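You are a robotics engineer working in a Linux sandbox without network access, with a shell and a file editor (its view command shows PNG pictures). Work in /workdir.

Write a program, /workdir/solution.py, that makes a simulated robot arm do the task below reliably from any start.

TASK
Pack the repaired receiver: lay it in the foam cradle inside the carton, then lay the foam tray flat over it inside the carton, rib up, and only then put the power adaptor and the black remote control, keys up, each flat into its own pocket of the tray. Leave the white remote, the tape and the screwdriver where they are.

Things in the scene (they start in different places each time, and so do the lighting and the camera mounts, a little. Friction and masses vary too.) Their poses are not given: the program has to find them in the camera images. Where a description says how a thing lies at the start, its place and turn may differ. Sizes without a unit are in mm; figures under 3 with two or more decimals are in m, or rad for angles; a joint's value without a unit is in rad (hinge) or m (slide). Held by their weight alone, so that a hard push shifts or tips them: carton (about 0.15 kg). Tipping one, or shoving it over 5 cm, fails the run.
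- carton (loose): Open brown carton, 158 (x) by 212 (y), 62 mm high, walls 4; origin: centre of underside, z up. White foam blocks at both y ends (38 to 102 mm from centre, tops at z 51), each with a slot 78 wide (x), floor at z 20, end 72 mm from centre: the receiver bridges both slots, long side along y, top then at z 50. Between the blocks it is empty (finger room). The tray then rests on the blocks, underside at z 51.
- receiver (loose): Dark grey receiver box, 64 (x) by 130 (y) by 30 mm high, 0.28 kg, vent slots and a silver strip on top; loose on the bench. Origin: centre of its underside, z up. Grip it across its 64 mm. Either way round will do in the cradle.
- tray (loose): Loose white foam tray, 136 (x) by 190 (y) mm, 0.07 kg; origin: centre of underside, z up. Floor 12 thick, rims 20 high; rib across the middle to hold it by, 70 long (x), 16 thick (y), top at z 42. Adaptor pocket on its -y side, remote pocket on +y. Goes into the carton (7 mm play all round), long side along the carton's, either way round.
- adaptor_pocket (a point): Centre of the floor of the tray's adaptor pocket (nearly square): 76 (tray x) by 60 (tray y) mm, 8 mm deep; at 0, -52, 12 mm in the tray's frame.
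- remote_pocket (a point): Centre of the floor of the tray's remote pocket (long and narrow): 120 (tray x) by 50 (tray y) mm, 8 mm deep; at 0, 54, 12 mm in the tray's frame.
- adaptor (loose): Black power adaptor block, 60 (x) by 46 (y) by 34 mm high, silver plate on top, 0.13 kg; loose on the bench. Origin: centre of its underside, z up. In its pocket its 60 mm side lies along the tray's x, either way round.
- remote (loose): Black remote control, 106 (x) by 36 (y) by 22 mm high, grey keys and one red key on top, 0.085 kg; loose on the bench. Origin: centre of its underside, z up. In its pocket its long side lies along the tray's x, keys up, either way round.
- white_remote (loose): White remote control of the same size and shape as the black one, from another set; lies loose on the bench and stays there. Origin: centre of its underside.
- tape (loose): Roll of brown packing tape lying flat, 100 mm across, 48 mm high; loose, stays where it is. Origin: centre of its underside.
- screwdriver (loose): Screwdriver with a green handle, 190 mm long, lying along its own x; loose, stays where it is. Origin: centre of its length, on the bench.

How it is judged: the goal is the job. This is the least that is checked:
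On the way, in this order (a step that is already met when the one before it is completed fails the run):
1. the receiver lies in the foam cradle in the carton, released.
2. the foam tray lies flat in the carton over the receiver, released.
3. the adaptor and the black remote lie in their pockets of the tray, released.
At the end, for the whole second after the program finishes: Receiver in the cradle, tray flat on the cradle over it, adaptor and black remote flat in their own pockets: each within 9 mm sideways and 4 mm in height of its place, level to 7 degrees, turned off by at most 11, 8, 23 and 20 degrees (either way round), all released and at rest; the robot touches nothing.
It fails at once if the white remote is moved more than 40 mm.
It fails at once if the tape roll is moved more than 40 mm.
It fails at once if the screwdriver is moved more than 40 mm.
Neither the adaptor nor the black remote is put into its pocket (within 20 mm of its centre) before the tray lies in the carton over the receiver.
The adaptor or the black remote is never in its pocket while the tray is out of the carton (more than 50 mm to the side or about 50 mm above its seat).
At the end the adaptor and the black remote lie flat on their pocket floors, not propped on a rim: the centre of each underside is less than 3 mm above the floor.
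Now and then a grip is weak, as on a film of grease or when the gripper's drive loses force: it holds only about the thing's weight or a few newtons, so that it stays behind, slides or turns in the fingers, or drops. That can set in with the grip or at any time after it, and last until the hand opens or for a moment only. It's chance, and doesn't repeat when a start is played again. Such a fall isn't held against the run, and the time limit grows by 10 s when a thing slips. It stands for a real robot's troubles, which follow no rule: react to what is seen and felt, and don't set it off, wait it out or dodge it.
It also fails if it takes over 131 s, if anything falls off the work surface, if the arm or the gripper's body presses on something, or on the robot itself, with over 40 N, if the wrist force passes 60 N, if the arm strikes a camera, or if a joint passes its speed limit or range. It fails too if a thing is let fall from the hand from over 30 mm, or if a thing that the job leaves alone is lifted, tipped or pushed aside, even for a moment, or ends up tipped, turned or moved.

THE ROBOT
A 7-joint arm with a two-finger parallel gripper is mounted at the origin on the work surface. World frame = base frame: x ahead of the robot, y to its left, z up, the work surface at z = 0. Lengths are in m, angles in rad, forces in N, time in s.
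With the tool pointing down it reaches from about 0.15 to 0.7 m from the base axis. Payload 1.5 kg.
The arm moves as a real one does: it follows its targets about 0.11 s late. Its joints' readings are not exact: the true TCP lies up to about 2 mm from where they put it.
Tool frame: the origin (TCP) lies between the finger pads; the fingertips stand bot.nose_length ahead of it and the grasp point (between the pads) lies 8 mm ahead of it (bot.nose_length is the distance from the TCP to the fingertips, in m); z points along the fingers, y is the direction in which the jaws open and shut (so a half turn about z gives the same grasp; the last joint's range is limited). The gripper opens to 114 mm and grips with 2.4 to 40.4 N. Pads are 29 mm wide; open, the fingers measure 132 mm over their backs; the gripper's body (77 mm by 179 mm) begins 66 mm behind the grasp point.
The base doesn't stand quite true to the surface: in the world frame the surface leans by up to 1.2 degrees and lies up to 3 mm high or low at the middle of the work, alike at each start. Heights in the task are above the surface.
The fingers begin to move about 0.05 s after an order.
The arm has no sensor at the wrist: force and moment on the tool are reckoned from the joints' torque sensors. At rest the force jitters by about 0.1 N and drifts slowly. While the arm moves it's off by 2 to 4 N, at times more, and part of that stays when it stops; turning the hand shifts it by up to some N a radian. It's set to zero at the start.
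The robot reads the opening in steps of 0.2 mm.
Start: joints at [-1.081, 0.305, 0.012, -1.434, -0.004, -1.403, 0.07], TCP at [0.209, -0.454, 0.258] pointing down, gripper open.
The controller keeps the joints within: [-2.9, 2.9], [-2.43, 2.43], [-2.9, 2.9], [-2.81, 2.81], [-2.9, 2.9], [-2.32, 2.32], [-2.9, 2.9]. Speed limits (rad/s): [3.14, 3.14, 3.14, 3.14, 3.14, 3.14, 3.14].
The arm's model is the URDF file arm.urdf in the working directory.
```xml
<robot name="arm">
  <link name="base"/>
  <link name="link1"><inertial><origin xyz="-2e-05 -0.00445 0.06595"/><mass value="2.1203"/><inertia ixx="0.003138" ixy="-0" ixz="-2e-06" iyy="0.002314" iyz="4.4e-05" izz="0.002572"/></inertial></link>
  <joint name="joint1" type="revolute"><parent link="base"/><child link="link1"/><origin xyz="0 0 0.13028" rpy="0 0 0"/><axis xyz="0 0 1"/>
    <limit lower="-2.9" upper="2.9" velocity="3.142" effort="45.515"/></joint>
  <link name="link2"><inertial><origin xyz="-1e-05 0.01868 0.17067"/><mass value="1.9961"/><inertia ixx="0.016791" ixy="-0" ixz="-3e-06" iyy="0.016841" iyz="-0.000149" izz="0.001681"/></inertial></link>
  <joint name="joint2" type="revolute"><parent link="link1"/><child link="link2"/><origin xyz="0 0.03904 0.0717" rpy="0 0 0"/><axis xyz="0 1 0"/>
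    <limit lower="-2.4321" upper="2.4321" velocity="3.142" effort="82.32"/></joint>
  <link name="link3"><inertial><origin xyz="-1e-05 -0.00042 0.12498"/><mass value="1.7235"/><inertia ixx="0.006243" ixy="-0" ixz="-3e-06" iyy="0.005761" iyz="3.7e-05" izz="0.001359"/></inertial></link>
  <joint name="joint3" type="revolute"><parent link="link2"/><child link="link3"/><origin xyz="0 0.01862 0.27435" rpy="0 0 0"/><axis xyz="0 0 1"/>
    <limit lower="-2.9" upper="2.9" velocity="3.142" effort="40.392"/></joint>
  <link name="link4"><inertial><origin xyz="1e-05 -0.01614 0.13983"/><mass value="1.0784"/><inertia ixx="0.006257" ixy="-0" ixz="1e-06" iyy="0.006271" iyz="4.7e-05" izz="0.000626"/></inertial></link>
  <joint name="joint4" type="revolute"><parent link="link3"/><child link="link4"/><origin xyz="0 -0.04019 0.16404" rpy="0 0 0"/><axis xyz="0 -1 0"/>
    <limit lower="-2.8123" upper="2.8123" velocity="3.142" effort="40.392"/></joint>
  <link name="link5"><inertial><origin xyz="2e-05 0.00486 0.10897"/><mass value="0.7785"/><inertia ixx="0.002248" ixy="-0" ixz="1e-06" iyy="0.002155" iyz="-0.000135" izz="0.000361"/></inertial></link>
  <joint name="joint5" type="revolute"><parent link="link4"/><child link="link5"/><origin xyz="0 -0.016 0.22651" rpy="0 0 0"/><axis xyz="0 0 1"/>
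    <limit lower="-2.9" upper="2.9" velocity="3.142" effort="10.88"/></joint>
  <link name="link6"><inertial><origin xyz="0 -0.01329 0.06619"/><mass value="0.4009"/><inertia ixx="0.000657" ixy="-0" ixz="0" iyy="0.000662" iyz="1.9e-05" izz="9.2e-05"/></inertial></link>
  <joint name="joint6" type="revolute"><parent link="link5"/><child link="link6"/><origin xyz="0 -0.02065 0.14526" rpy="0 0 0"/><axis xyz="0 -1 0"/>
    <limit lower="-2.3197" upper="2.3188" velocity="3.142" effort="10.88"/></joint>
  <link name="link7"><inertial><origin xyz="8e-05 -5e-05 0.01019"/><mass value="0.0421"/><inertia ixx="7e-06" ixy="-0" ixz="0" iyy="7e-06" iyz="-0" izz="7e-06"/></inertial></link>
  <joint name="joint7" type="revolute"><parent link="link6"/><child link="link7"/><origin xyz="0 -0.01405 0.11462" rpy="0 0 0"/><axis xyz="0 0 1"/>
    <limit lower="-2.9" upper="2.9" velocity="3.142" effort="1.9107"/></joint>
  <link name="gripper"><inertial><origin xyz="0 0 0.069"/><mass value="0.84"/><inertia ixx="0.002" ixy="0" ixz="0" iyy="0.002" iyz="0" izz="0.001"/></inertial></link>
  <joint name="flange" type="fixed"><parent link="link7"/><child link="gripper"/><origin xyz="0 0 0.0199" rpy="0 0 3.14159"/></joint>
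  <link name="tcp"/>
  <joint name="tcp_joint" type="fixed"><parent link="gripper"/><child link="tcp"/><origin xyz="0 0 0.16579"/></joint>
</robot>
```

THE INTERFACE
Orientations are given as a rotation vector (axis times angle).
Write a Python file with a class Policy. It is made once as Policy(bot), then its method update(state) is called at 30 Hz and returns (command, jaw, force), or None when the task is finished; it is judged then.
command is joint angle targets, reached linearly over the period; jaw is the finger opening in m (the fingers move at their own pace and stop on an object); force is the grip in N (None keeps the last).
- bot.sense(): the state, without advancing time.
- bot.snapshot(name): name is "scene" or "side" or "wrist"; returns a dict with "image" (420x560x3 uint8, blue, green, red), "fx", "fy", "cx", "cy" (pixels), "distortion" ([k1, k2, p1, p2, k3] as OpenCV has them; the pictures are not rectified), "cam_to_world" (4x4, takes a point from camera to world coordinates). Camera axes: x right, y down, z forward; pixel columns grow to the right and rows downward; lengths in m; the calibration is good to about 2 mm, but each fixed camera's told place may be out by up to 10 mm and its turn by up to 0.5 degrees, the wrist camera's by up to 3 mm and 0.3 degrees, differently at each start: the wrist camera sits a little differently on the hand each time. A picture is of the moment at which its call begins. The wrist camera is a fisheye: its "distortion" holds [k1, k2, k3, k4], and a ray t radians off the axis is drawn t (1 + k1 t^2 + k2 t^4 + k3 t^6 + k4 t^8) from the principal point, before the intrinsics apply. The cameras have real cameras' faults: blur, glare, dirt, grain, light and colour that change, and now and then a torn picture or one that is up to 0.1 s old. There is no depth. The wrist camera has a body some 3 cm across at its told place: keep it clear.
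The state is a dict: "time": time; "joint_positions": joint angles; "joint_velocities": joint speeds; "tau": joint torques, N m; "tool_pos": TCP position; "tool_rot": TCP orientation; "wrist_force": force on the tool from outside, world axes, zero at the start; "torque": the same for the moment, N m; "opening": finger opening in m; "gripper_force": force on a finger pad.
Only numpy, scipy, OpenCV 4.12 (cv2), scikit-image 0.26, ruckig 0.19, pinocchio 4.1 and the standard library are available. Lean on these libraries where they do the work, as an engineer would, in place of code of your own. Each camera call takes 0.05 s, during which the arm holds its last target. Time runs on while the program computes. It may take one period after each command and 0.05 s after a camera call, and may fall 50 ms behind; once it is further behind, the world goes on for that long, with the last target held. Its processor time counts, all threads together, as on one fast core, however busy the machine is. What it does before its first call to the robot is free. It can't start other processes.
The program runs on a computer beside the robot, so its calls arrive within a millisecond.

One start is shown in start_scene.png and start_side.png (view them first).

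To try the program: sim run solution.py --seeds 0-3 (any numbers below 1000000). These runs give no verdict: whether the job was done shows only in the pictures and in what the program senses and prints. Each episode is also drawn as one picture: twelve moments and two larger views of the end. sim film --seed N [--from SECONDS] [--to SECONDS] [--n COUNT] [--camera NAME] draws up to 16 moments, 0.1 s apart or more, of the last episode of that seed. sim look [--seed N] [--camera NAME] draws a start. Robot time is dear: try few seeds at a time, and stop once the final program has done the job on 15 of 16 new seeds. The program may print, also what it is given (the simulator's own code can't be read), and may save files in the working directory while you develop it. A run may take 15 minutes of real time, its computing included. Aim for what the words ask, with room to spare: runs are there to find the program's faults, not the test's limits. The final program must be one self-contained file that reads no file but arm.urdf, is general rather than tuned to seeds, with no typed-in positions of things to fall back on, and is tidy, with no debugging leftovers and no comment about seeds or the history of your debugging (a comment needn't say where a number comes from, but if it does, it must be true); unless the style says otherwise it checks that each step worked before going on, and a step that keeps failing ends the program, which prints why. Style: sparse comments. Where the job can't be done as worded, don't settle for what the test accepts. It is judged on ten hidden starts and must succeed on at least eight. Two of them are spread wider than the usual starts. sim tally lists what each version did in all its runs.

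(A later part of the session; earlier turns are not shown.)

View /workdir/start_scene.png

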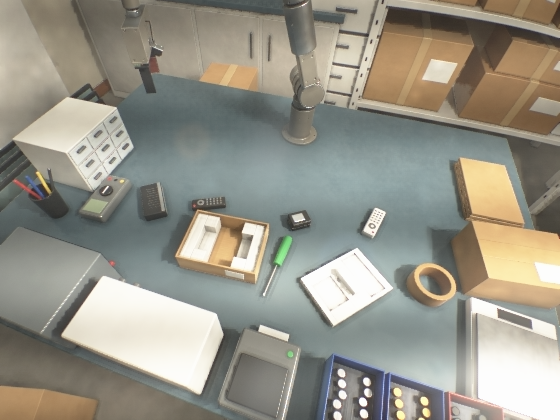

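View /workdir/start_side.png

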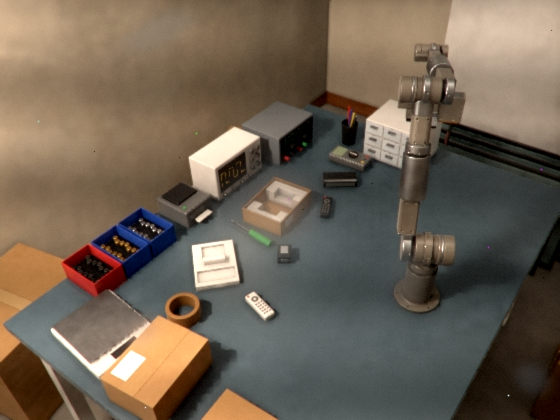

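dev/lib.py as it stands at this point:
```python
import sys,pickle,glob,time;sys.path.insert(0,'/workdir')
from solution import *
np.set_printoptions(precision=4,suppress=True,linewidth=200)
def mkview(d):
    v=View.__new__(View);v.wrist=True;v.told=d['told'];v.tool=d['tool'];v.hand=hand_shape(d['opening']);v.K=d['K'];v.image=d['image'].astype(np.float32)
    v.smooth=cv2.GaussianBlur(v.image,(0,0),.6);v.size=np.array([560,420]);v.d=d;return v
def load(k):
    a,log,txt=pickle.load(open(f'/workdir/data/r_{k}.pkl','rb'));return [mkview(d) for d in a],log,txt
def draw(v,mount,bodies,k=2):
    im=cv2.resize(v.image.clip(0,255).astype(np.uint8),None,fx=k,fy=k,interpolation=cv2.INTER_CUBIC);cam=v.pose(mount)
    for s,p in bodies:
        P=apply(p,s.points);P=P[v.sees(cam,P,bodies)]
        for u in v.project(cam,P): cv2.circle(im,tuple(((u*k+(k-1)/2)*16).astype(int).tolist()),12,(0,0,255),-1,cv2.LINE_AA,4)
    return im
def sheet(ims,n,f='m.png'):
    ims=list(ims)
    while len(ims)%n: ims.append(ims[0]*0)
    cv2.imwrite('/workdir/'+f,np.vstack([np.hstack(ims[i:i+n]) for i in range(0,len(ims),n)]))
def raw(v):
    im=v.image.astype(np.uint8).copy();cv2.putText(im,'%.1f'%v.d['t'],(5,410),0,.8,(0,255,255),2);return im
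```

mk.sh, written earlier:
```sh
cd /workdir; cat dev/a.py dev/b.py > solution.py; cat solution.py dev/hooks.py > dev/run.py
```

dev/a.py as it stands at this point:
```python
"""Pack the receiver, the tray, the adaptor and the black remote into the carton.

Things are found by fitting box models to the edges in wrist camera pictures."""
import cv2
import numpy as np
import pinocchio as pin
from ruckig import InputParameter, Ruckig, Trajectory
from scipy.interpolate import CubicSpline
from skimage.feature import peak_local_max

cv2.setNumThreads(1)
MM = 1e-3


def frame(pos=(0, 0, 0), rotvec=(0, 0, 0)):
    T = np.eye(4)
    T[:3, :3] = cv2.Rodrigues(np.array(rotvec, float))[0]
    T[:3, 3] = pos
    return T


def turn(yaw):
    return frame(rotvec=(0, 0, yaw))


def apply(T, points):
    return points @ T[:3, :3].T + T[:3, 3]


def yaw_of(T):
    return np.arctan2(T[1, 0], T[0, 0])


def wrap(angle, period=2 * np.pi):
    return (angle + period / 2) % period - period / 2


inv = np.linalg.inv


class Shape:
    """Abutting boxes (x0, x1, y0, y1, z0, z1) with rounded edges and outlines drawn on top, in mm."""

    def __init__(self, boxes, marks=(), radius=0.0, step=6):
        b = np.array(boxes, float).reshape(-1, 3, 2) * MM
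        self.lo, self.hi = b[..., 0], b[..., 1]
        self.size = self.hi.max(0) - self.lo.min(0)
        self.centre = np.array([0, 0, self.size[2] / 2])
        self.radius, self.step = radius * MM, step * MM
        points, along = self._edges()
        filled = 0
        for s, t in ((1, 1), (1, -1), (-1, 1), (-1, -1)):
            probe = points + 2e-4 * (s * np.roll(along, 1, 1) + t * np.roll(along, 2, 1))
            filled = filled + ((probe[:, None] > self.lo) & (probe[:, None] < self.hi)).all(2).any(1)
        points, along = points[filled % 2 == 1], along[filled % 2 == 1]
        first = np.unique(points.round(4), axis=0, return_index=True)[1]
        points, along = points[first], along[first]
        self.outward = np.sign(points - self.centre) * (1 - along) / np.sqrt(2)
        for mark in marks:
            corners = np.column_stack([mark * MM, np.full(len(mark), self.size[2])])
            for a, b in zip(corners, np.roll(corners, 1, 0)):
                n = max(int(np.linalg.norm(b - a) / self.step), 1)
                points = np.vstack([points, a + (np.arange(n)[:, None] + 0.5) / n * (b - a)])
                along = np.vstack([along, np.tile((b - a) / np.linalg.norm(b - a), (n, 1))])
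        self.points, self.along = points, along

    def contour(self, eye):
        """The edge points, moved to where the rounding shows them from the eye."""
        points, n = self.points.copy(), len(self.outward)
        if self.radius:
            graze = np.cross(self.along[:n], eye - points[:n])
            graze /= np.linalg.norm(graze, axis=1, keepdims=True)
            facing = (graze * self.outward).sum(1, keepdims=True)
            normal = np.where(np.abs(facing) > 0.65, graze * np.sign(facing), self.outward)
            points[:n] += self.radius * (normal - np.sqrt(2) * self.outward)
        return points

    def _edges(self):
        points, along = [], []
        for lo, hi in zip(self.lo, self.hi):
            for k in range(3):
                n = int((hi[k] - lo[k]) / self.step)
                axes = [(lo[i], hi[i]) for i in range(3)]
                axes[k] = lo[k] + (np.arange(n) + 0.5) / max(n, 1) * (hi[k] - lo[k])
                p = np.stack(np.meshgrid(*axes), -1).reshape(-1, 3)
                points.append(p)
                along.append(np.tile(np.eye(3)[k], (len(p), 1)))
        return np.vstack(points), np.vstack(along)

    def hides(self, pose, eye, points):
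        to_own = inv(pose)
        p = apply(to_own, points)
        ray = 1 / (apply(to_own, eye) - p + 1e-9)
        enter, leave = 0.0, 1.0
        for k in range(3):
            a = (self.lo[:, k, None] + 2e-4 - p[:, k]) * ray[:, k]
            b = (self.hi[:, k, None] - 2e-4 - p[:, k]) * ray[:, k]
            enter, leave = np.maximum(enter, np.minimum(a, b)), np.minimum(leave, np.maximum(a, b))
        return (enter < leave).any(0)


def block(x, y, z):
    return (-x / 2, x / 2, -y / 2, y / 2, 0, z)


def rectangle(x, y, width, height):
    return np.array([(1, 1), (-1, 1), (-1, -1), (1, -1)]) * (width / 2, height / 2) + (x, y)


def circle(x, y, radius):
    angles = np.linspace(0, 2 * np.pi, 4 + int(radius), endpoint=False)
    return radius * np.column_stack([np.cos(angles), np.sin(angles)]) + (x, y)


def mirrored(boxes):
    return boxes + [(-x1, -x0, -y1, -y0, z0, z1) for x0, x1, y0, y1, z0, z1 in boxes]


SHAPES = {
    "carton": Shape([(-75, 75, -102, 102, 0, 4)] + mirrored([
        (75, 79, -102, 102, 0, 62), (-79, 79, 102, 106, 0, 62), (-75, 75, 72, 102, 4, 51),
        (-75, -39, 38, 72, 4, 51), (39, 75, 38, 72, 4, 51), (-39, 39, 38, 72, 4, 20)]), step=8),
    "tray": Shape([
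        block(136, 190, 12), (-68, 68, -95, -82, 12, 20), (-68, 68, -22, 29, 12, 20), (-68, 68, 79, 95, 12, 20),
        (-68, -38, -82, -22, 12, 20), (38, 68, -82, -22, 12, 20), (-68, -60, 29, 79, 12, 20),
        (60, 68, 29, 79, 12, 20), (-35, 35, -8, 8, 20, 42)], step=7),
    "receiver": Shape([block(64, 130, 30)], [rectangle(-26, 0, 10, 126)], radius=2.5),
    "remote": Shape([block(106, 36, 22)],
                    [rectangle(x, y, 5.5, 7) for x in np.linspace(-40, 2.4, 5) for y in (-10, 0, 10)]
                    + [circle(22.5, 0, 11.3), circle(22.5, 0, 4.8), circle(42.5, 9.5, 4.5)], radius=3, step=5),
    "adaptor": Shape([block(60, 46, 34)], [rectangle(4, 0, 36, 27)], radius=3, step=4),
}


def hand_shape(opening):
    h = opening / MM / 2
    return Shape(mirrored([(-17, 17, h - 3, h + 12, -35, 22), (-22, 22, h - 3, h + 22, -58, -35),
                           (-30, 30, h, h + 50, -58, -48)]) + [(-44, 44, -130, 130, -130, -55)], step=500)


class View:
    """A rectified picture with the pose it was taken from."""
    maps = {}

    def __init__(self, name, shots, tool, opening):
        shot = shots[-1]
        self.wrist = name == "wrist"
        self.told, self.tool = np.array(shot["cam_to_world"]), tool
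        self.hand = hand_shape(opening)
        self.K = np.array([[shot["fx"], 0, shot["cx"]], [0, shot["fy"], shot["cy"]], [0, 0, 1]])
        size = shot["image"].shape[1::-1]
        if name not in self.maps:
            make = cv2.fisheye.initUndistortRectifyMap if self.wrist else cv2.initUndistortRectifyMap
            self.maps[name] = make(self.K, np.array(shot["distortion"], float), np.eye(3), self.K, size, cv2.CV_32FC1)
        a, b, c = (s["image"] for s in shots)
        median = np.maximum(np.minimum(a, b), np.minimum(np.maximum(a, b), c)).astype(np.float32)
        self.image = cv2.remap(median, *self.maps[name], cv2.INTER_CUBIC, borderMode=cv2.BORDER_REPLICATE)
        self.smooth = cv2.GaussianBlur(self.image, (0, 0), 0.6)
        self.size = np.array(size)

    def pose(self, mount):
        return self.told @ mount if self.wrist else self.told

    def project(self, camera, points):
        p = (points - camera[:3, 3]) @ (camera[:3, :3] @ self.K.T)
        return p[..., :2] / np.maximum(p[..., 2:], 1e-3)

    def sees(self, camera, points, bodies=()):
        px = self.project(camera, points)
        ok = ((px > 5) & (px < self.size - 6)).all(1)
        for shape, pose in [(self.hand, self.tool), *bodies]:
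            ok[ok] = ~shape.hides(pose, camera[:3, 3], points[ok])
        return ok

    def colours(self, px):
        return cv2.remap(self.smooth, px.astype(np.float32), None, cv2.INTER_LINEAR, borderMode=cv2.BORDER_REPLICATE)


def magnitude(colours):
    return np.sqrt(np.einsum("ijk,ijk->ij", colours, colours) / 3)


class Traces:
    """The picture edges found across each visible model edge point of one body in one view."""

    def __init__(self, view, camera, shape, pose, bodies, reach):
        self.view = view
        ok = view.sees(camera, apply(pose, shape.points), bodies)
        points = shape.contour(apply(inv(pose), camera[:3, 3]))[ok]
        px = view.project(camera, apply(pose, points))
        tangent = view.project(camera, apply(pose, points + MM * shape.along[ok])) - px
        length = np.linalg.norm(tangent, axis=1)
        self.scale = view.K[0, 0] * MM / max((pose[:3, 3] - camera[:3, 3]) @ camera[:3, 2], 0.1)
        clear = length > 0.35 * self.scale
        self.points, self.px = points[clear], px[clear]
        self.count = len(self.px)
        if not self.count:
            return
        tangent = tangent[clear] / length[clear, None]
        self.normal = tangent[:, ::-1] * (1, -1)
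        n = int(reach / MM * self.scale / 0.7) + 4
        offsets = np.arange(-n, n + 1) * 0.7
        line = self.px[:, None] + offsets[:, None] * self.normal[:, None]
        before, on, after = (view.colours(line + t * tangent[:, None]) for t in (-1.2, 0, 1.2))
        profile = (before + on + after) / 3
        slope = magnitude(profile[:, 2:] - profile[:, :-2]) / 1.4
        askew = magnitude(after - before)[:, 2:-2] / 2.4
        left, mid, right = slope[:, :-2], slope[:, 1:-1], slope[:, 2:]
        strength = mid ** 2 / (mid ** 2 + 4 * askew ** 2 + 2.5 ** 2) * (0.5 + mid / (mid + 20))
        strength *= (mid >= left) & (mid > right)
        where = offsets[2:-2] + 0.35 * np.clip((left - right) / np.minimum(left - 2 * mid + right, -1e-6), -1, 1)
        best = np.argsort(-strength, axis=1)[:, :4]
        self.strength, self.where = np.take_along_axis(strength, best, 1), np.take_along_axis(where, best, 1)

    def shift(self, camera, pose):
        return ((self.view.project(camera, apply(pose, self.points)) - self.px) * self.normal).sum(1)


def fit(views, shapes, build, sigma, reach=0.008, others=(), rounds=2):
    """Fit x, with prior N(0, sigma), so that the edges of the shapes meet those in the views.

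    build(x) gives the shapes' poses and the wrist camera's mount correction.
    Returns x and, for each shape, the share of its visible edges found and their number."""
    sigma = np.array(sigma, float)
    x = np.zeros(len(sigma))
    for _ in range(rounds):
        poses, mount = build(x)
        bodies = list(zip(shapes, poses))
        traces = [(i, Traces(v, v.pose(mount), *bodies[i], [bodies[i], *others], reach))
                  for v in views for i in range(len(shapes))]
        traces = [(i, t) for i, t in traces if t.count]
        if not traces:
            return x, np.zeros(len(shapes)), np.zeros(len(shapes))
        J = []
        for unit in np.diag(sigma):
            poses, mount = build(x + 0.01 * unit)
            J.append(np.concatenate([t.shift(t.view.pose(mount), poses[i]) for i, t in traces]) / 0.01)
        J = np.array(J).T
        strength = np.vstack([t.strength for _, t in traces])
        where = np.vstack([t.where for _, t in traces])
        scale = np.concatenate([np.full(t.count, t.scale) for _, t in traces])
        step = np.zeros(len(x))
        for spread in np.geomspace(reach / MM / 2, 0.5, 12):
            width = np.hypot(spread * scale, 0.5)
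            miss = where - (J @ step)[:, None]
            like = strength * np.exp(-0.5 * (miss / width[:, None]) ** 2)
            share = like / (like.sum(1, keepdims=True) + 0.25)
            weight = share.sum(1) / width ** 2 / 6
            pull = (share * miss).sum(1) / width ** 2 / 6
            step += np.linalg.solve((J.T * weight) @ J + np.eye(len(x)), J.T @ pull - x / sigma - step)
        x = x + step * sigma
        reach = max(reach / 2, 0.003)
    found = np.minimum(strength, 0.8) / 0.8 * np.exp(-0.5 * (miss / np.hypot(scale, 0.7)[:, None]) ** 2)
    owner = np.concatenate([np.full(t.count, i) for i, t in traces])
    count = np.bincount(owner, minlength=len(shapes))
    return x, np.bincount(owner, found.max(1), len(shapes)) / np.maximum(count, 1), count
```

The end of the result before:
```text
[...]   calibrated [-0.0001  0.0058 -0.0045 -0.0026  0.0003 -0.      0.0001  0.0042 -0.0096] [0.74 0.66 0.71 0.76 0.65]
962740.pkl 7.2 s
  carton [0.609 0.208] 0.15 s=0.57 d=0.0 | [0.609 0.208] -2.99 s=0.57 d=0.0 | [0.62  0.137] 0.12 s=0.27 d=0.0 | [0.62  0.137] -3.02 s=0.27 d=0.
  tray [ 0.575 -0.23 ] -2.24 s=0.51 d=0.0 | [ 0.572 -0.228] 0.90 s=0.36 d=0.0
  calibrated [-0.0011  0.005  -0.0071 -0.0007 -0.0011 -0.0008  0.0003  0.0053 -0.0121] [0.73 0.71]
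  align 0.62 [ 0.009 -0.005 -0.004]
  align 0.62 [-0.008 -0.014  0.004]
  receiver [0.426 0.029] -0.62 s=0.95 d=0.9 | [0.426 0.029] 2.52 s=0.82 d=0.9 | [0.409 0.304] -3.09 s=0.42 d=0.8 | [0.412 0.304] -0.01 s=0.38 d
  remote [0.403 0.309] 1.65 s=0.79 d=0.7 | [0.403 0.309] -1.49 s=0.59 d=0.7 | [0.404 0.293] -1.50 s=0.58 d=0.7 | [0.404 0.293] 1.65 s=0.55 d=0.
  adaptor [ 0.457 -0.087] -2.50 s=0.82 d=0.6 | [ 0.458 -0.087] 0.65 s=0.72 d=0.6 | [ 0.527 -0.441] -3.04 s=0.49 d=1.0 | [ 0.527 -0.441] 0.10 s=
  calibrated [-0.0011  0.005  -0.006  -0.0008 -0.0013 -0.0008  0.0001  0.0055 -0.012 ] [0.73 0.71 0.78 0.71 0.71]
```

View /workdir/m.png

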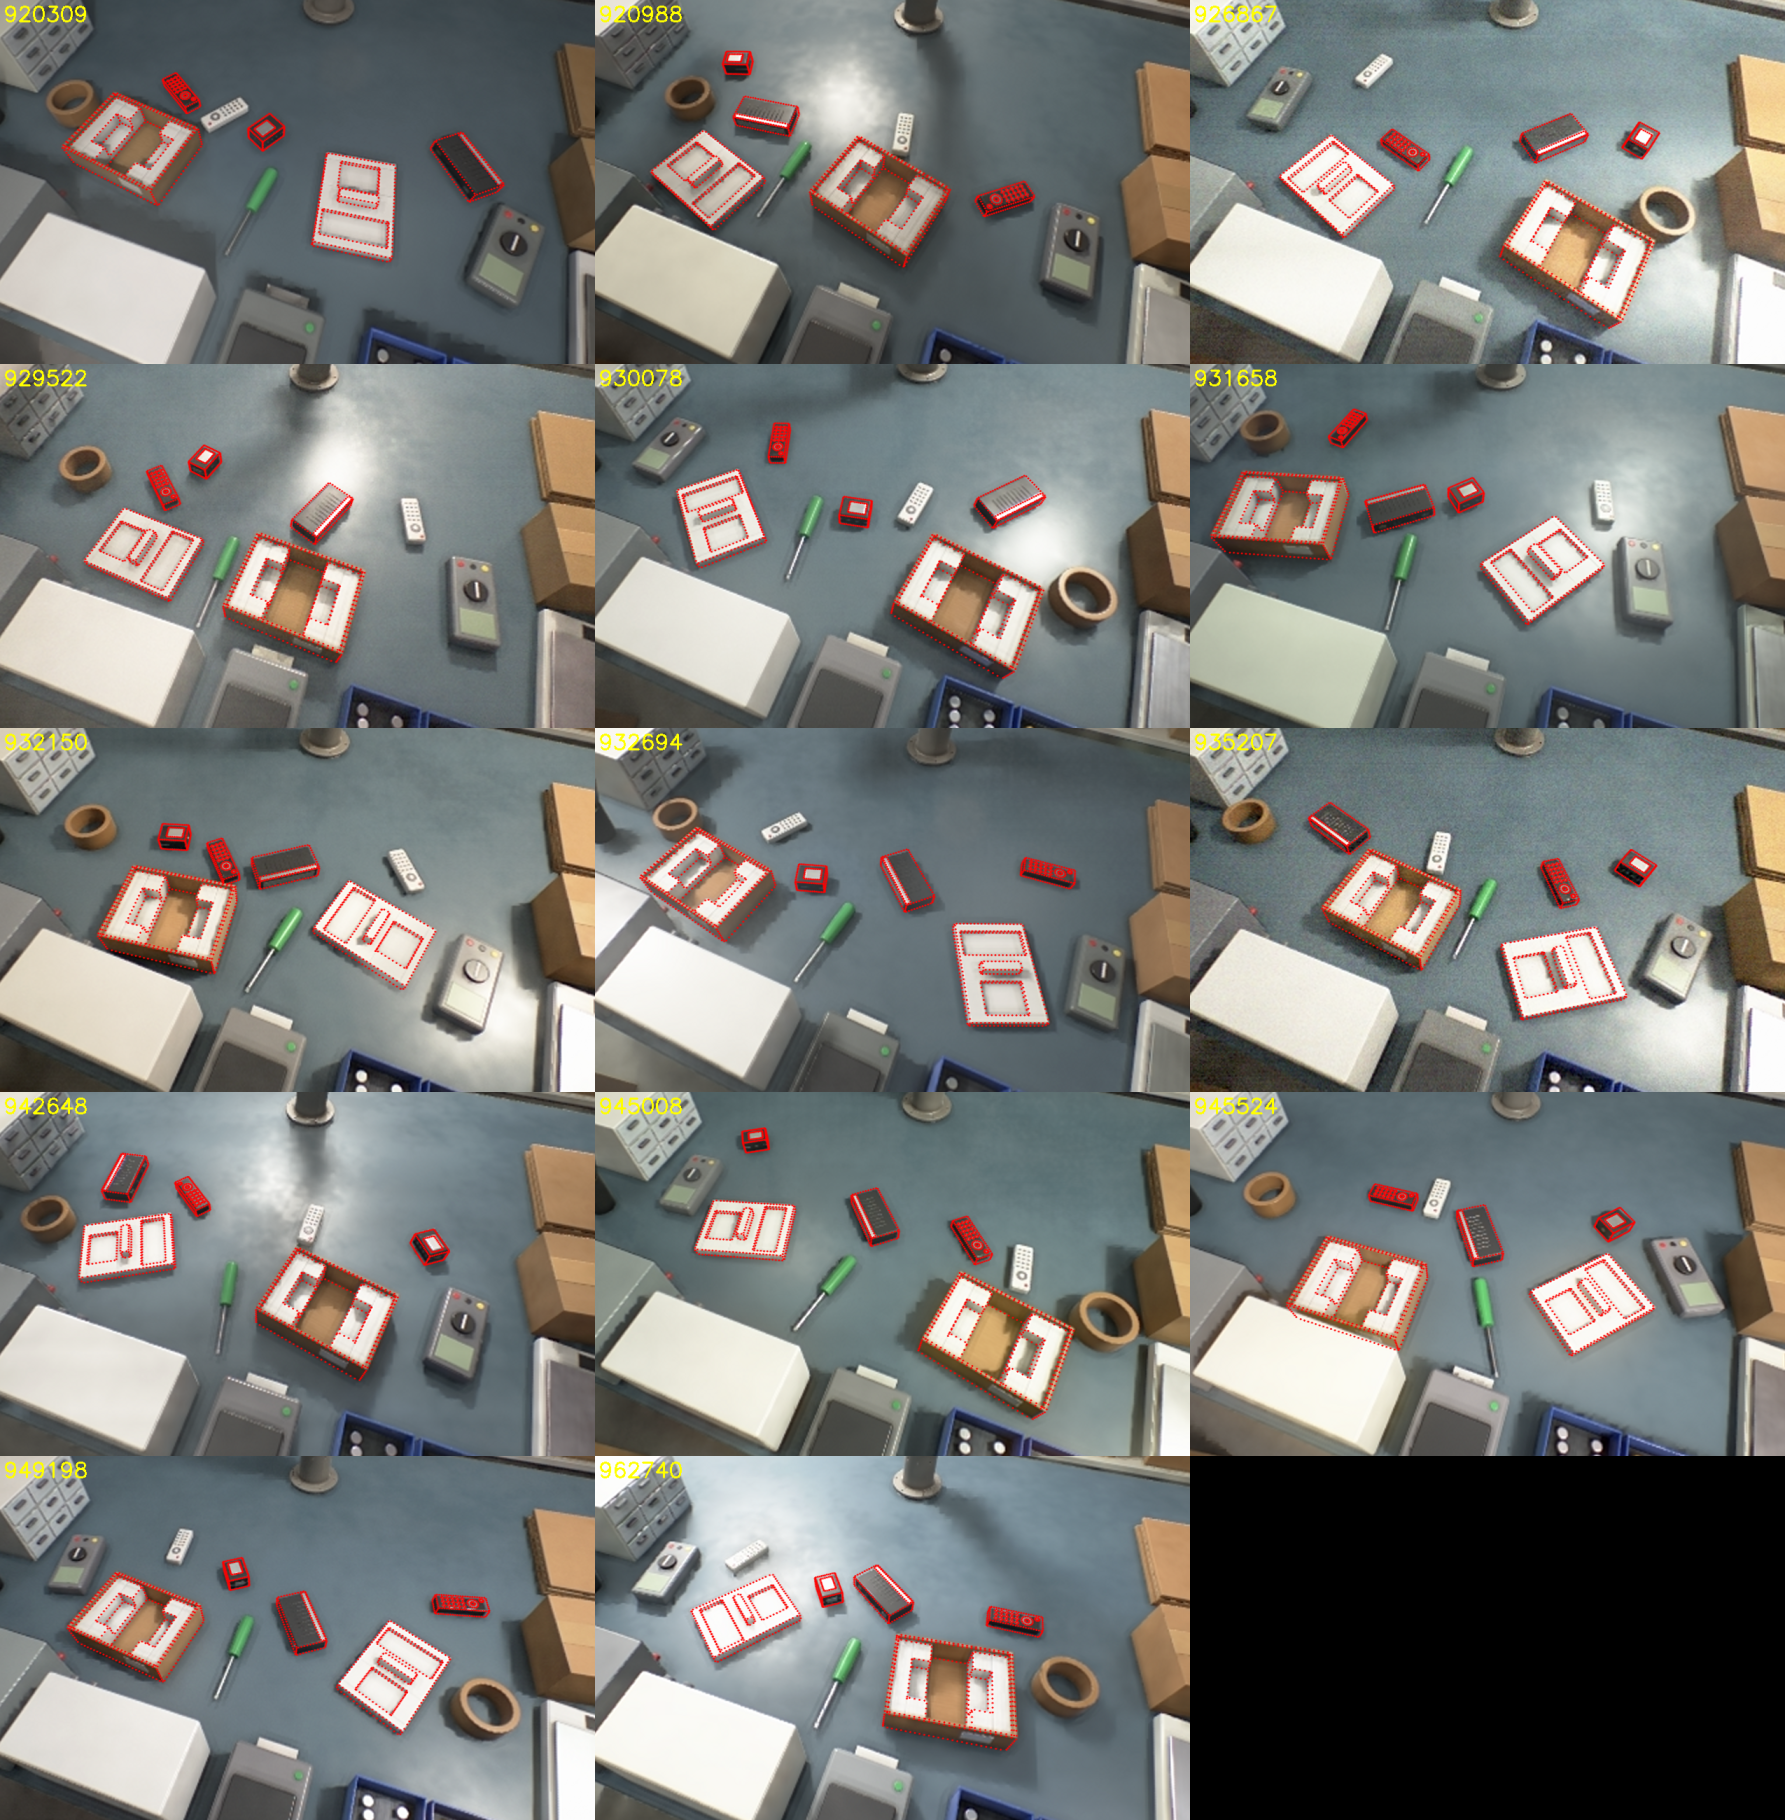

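```bash
cd /workdir/dev; cat > t5.py <<'E'
from lib import *
import copy
L=pickle.load(open('../data/loc.pkl','rb'));acc={n:[] for n in DARK};off={n:[] for n in DARK}
for f,poses,m,bench,told in L:
    V=[View(*o) for o in pickle.load(open('../'+f,'rb'))[2:]]
    for n in DARK:
        s=SHAPES[n];k=len(s.outward);body=copy.copy(s);body.points=s.points[:k];body.along=s.along[:k]
        mk=copy.copy(s);mk.points=s.points[k:];mk.along=s.along[k:];mk.radius=0
        r=[]
        for sh in(body,mk):
            x,q,_=fit(V,[sh],lambda x:([poses[n]@frame(x[:3],(0,0,x[3]))],m),[.003,.003,.003,.02],.004);r.append(x)
        off[n].append(np.r_[r[1]-r[0],r[0][2]])
        p=poses[n]@frame(r[1][:3],(0,0,r[1][3]))
        X,Y=np.meshgrid(np.arange(-70,70,.2),np.arange(70,-70,-.2))
        for v in V:
            if v.sees(v.pose(m),apply(p,s.points)).all() and np.linalg.norm(v.told[:2,3]-p[:2,3])<.2:
                acc[n].append(v.colours(v.project(v.pose(m),apply(p,np.dstack([X*MM,Y*MM,X*0+s.size[2]])))))
O=[]
for n in DARK:
    print(n,np.median(off[n],0)*1e3,np.std(off[n],0)*1e3,len(acc[n]));s=SHAPES[n]
    o=np.mean(acc[n],0).clip(0,255).astype(np.uint8)
    for P in s.points[s.points[:,2]>s.size[2]-1e-4]: cv2.circle(o,(round((P[0]/MM+70)/.2),round((70-P[1]/MM)/.2)),2,(0,0,255),-1)
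    O.append(o)
sheet(O,3)
E
python3 t5.py
```

View /workdir/m.png

```text
receiver [0.2699 0.5274 0.2553 0.6172 0.0296] [0.2926 0.8977 0.771  2.9937 0.6533] 18
remote [ 2.2309  0.2088 -0.4844  4.9493  0.8285] [0.6618 0.7766 1.3821 4.702  1.4463] 18
adaptor [-0.0765 -0.112  -0.073  -0.9602 -0.1498] [0.632  0.7114 1.0424 4.323  1.0618] 17
```

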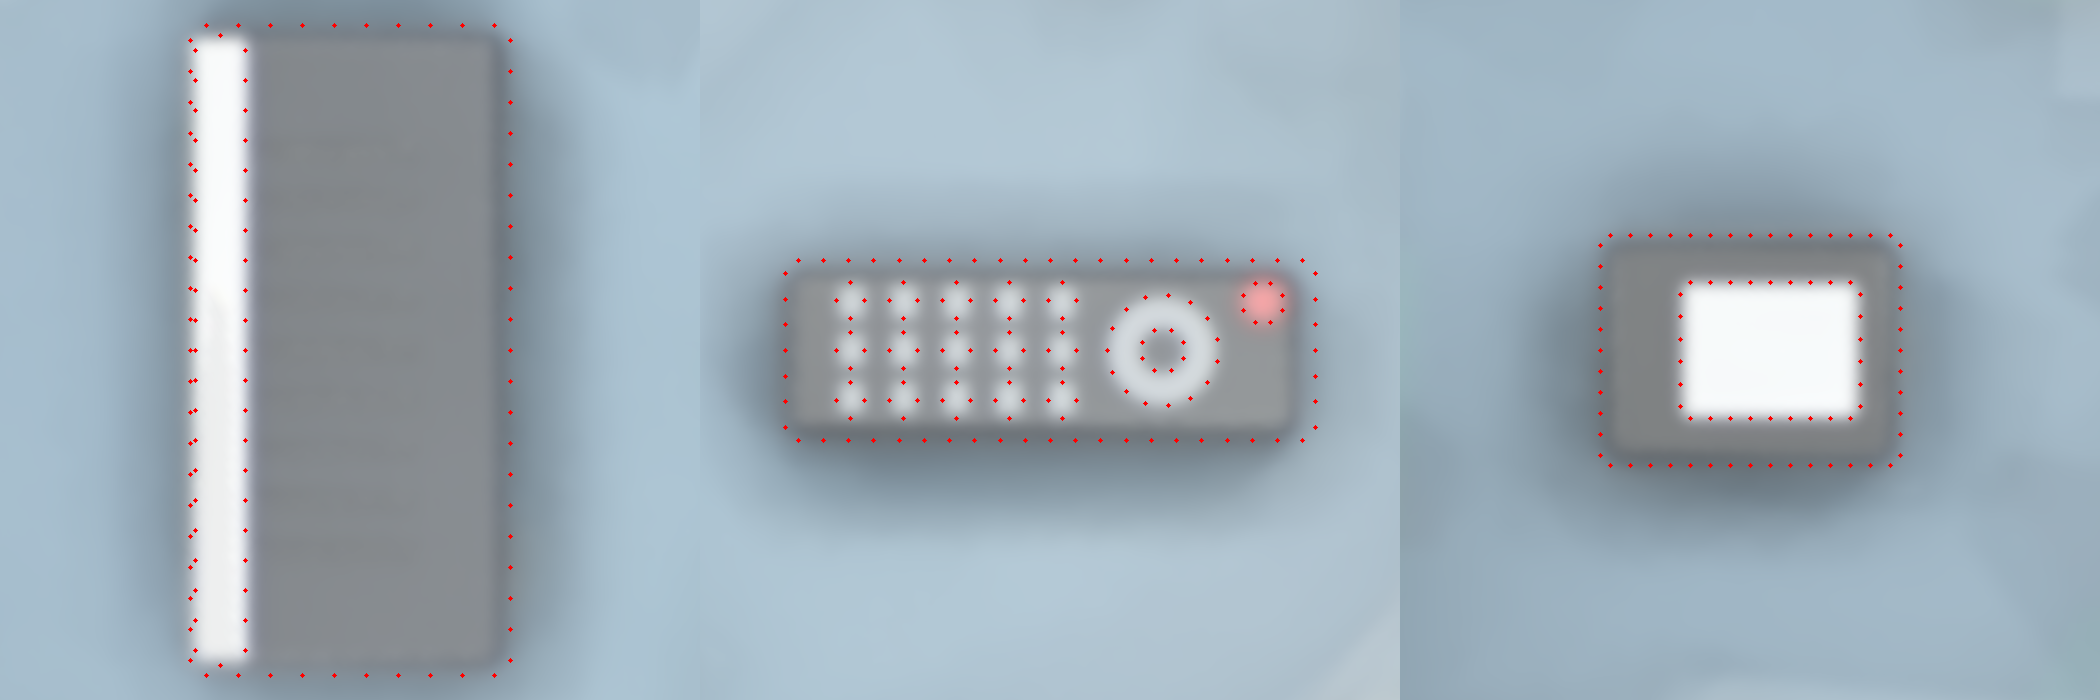

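```bash
cd /workdir; sed -i 's/np.linspace(-40, 2.4, 5)/np.linspace(-38, 4.4, 5)/; s/circle(22.5, 0, 11.3), circle(22.5, 0, 4.8), circle(42.5, 9.5, 4.5)\], radius=3,/circle(24.5, 0, 11), circle(24.5, 0, 4.5), circle(44.5, 9.5, 4.5)], radius=3.5,/' dev/a.py; sh dev/mk.sh; cd dev; cat > t6.py <<'E'
from lib import *
L=pickle.load(open('../data/loc.pkl','rb'));O=[]
X,Y=np.meshgrid(np.arange(.12,.86,.004),np.arange(-.66,.66,.004));G=np.dstack([X,Y,X*0])
for f,poses,m,bench,told in L:
    V=[View(*o) for o in pickle.load(open('../'+f,'rb'))]
    for v,t in zip(V,told): v.told=t
    g=apply(bench,G+(0,0,.008));S=[]
    for v in V:
        cam=v.pose(m);seen=v.sees(cam,g.reshape(-1,3)).reshape(X.shape)
        c=cv2.blur(v.colours(v.project(cam,g)),(2,2))+10
        hue=(c[...,0]+c[...,1]-2*c[...,2])/c.sum(2)
        S.append(np.where(seen,hue/np.percentile(hue[seen],60),0))
    s=np.sort(S,0)[-2]
    O.append(np.vstack([(s*200).clip(0,255),(s>.6)*255]).astype(np.uint8))
sheet([cv2.resize(o,None,fx=1.3,fy=1.3) for o in O],7)
f,poses,m,bench,told=[l for l in L if '945524' in l[0]][0]
V=[View(*o) for o in pickle.load(open('../'+f,'rb'))]
for v,t in zip(V,told): v.told=t
X,Y=np.meshgrid(np.arange(.1,1.05,.002),np.arange(-.9,.9,.002));O=[]
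for z in(0.0,.1,.13,.16):
    o=np.mean([v.colours(v.project(v.pose(m),np.dstack([X,Y,X*0+z]))) for v in V[:2]],0).astype(np.uint8);o[::50]//=2;o[:,::50]//=2;O.append(o)
sheet(O,4,'m0.png')
v=V[2];cam=inv(v.tool)@v.pose(np.eye(4))
for u in((202.4,233.4),(175,262),(147,292.6),(120,293)):
    d=cam[:3,:3]@inv(v.K)@np.r_[u,1]
    for x in(.012,.0145,.018): print(u,(cam[:3,3]+d*(x-cam[0,3])/d[0])*1e3)
E
python3 t6.py
```

View /workdir/m.png

View /workdir/m0.png

```text
(202.4, 233.4) [ 12.     -64.3595  16.2625]
(202.4, 233.4) [ 14.5    -62.0018  10.3809]
(202.4, 233.4) [ 18.     -58.701    2.1467]
(175, 262) [ 12.     -65.3766 -29.5441]
(175, 262) [ 14.5    -62.9821 -33.7647]
(175, 262) [ 18.     -59.6297 -39.6737]
(147, 292.6) [ 12.     -65.3632 -58.4886]
(147, 292.6) [ 14.5    -62.9691 -61.6598]
(147, 292.6) [ 18.     -59.6174 -66.0994]
(120, 293) [ 12.     -78.6062 -58.7774]
(120, 293) [ 14.5    -75.7319 -61.9381]
(120, 293) [ 18.     -71.7079 -66.363 ]
```

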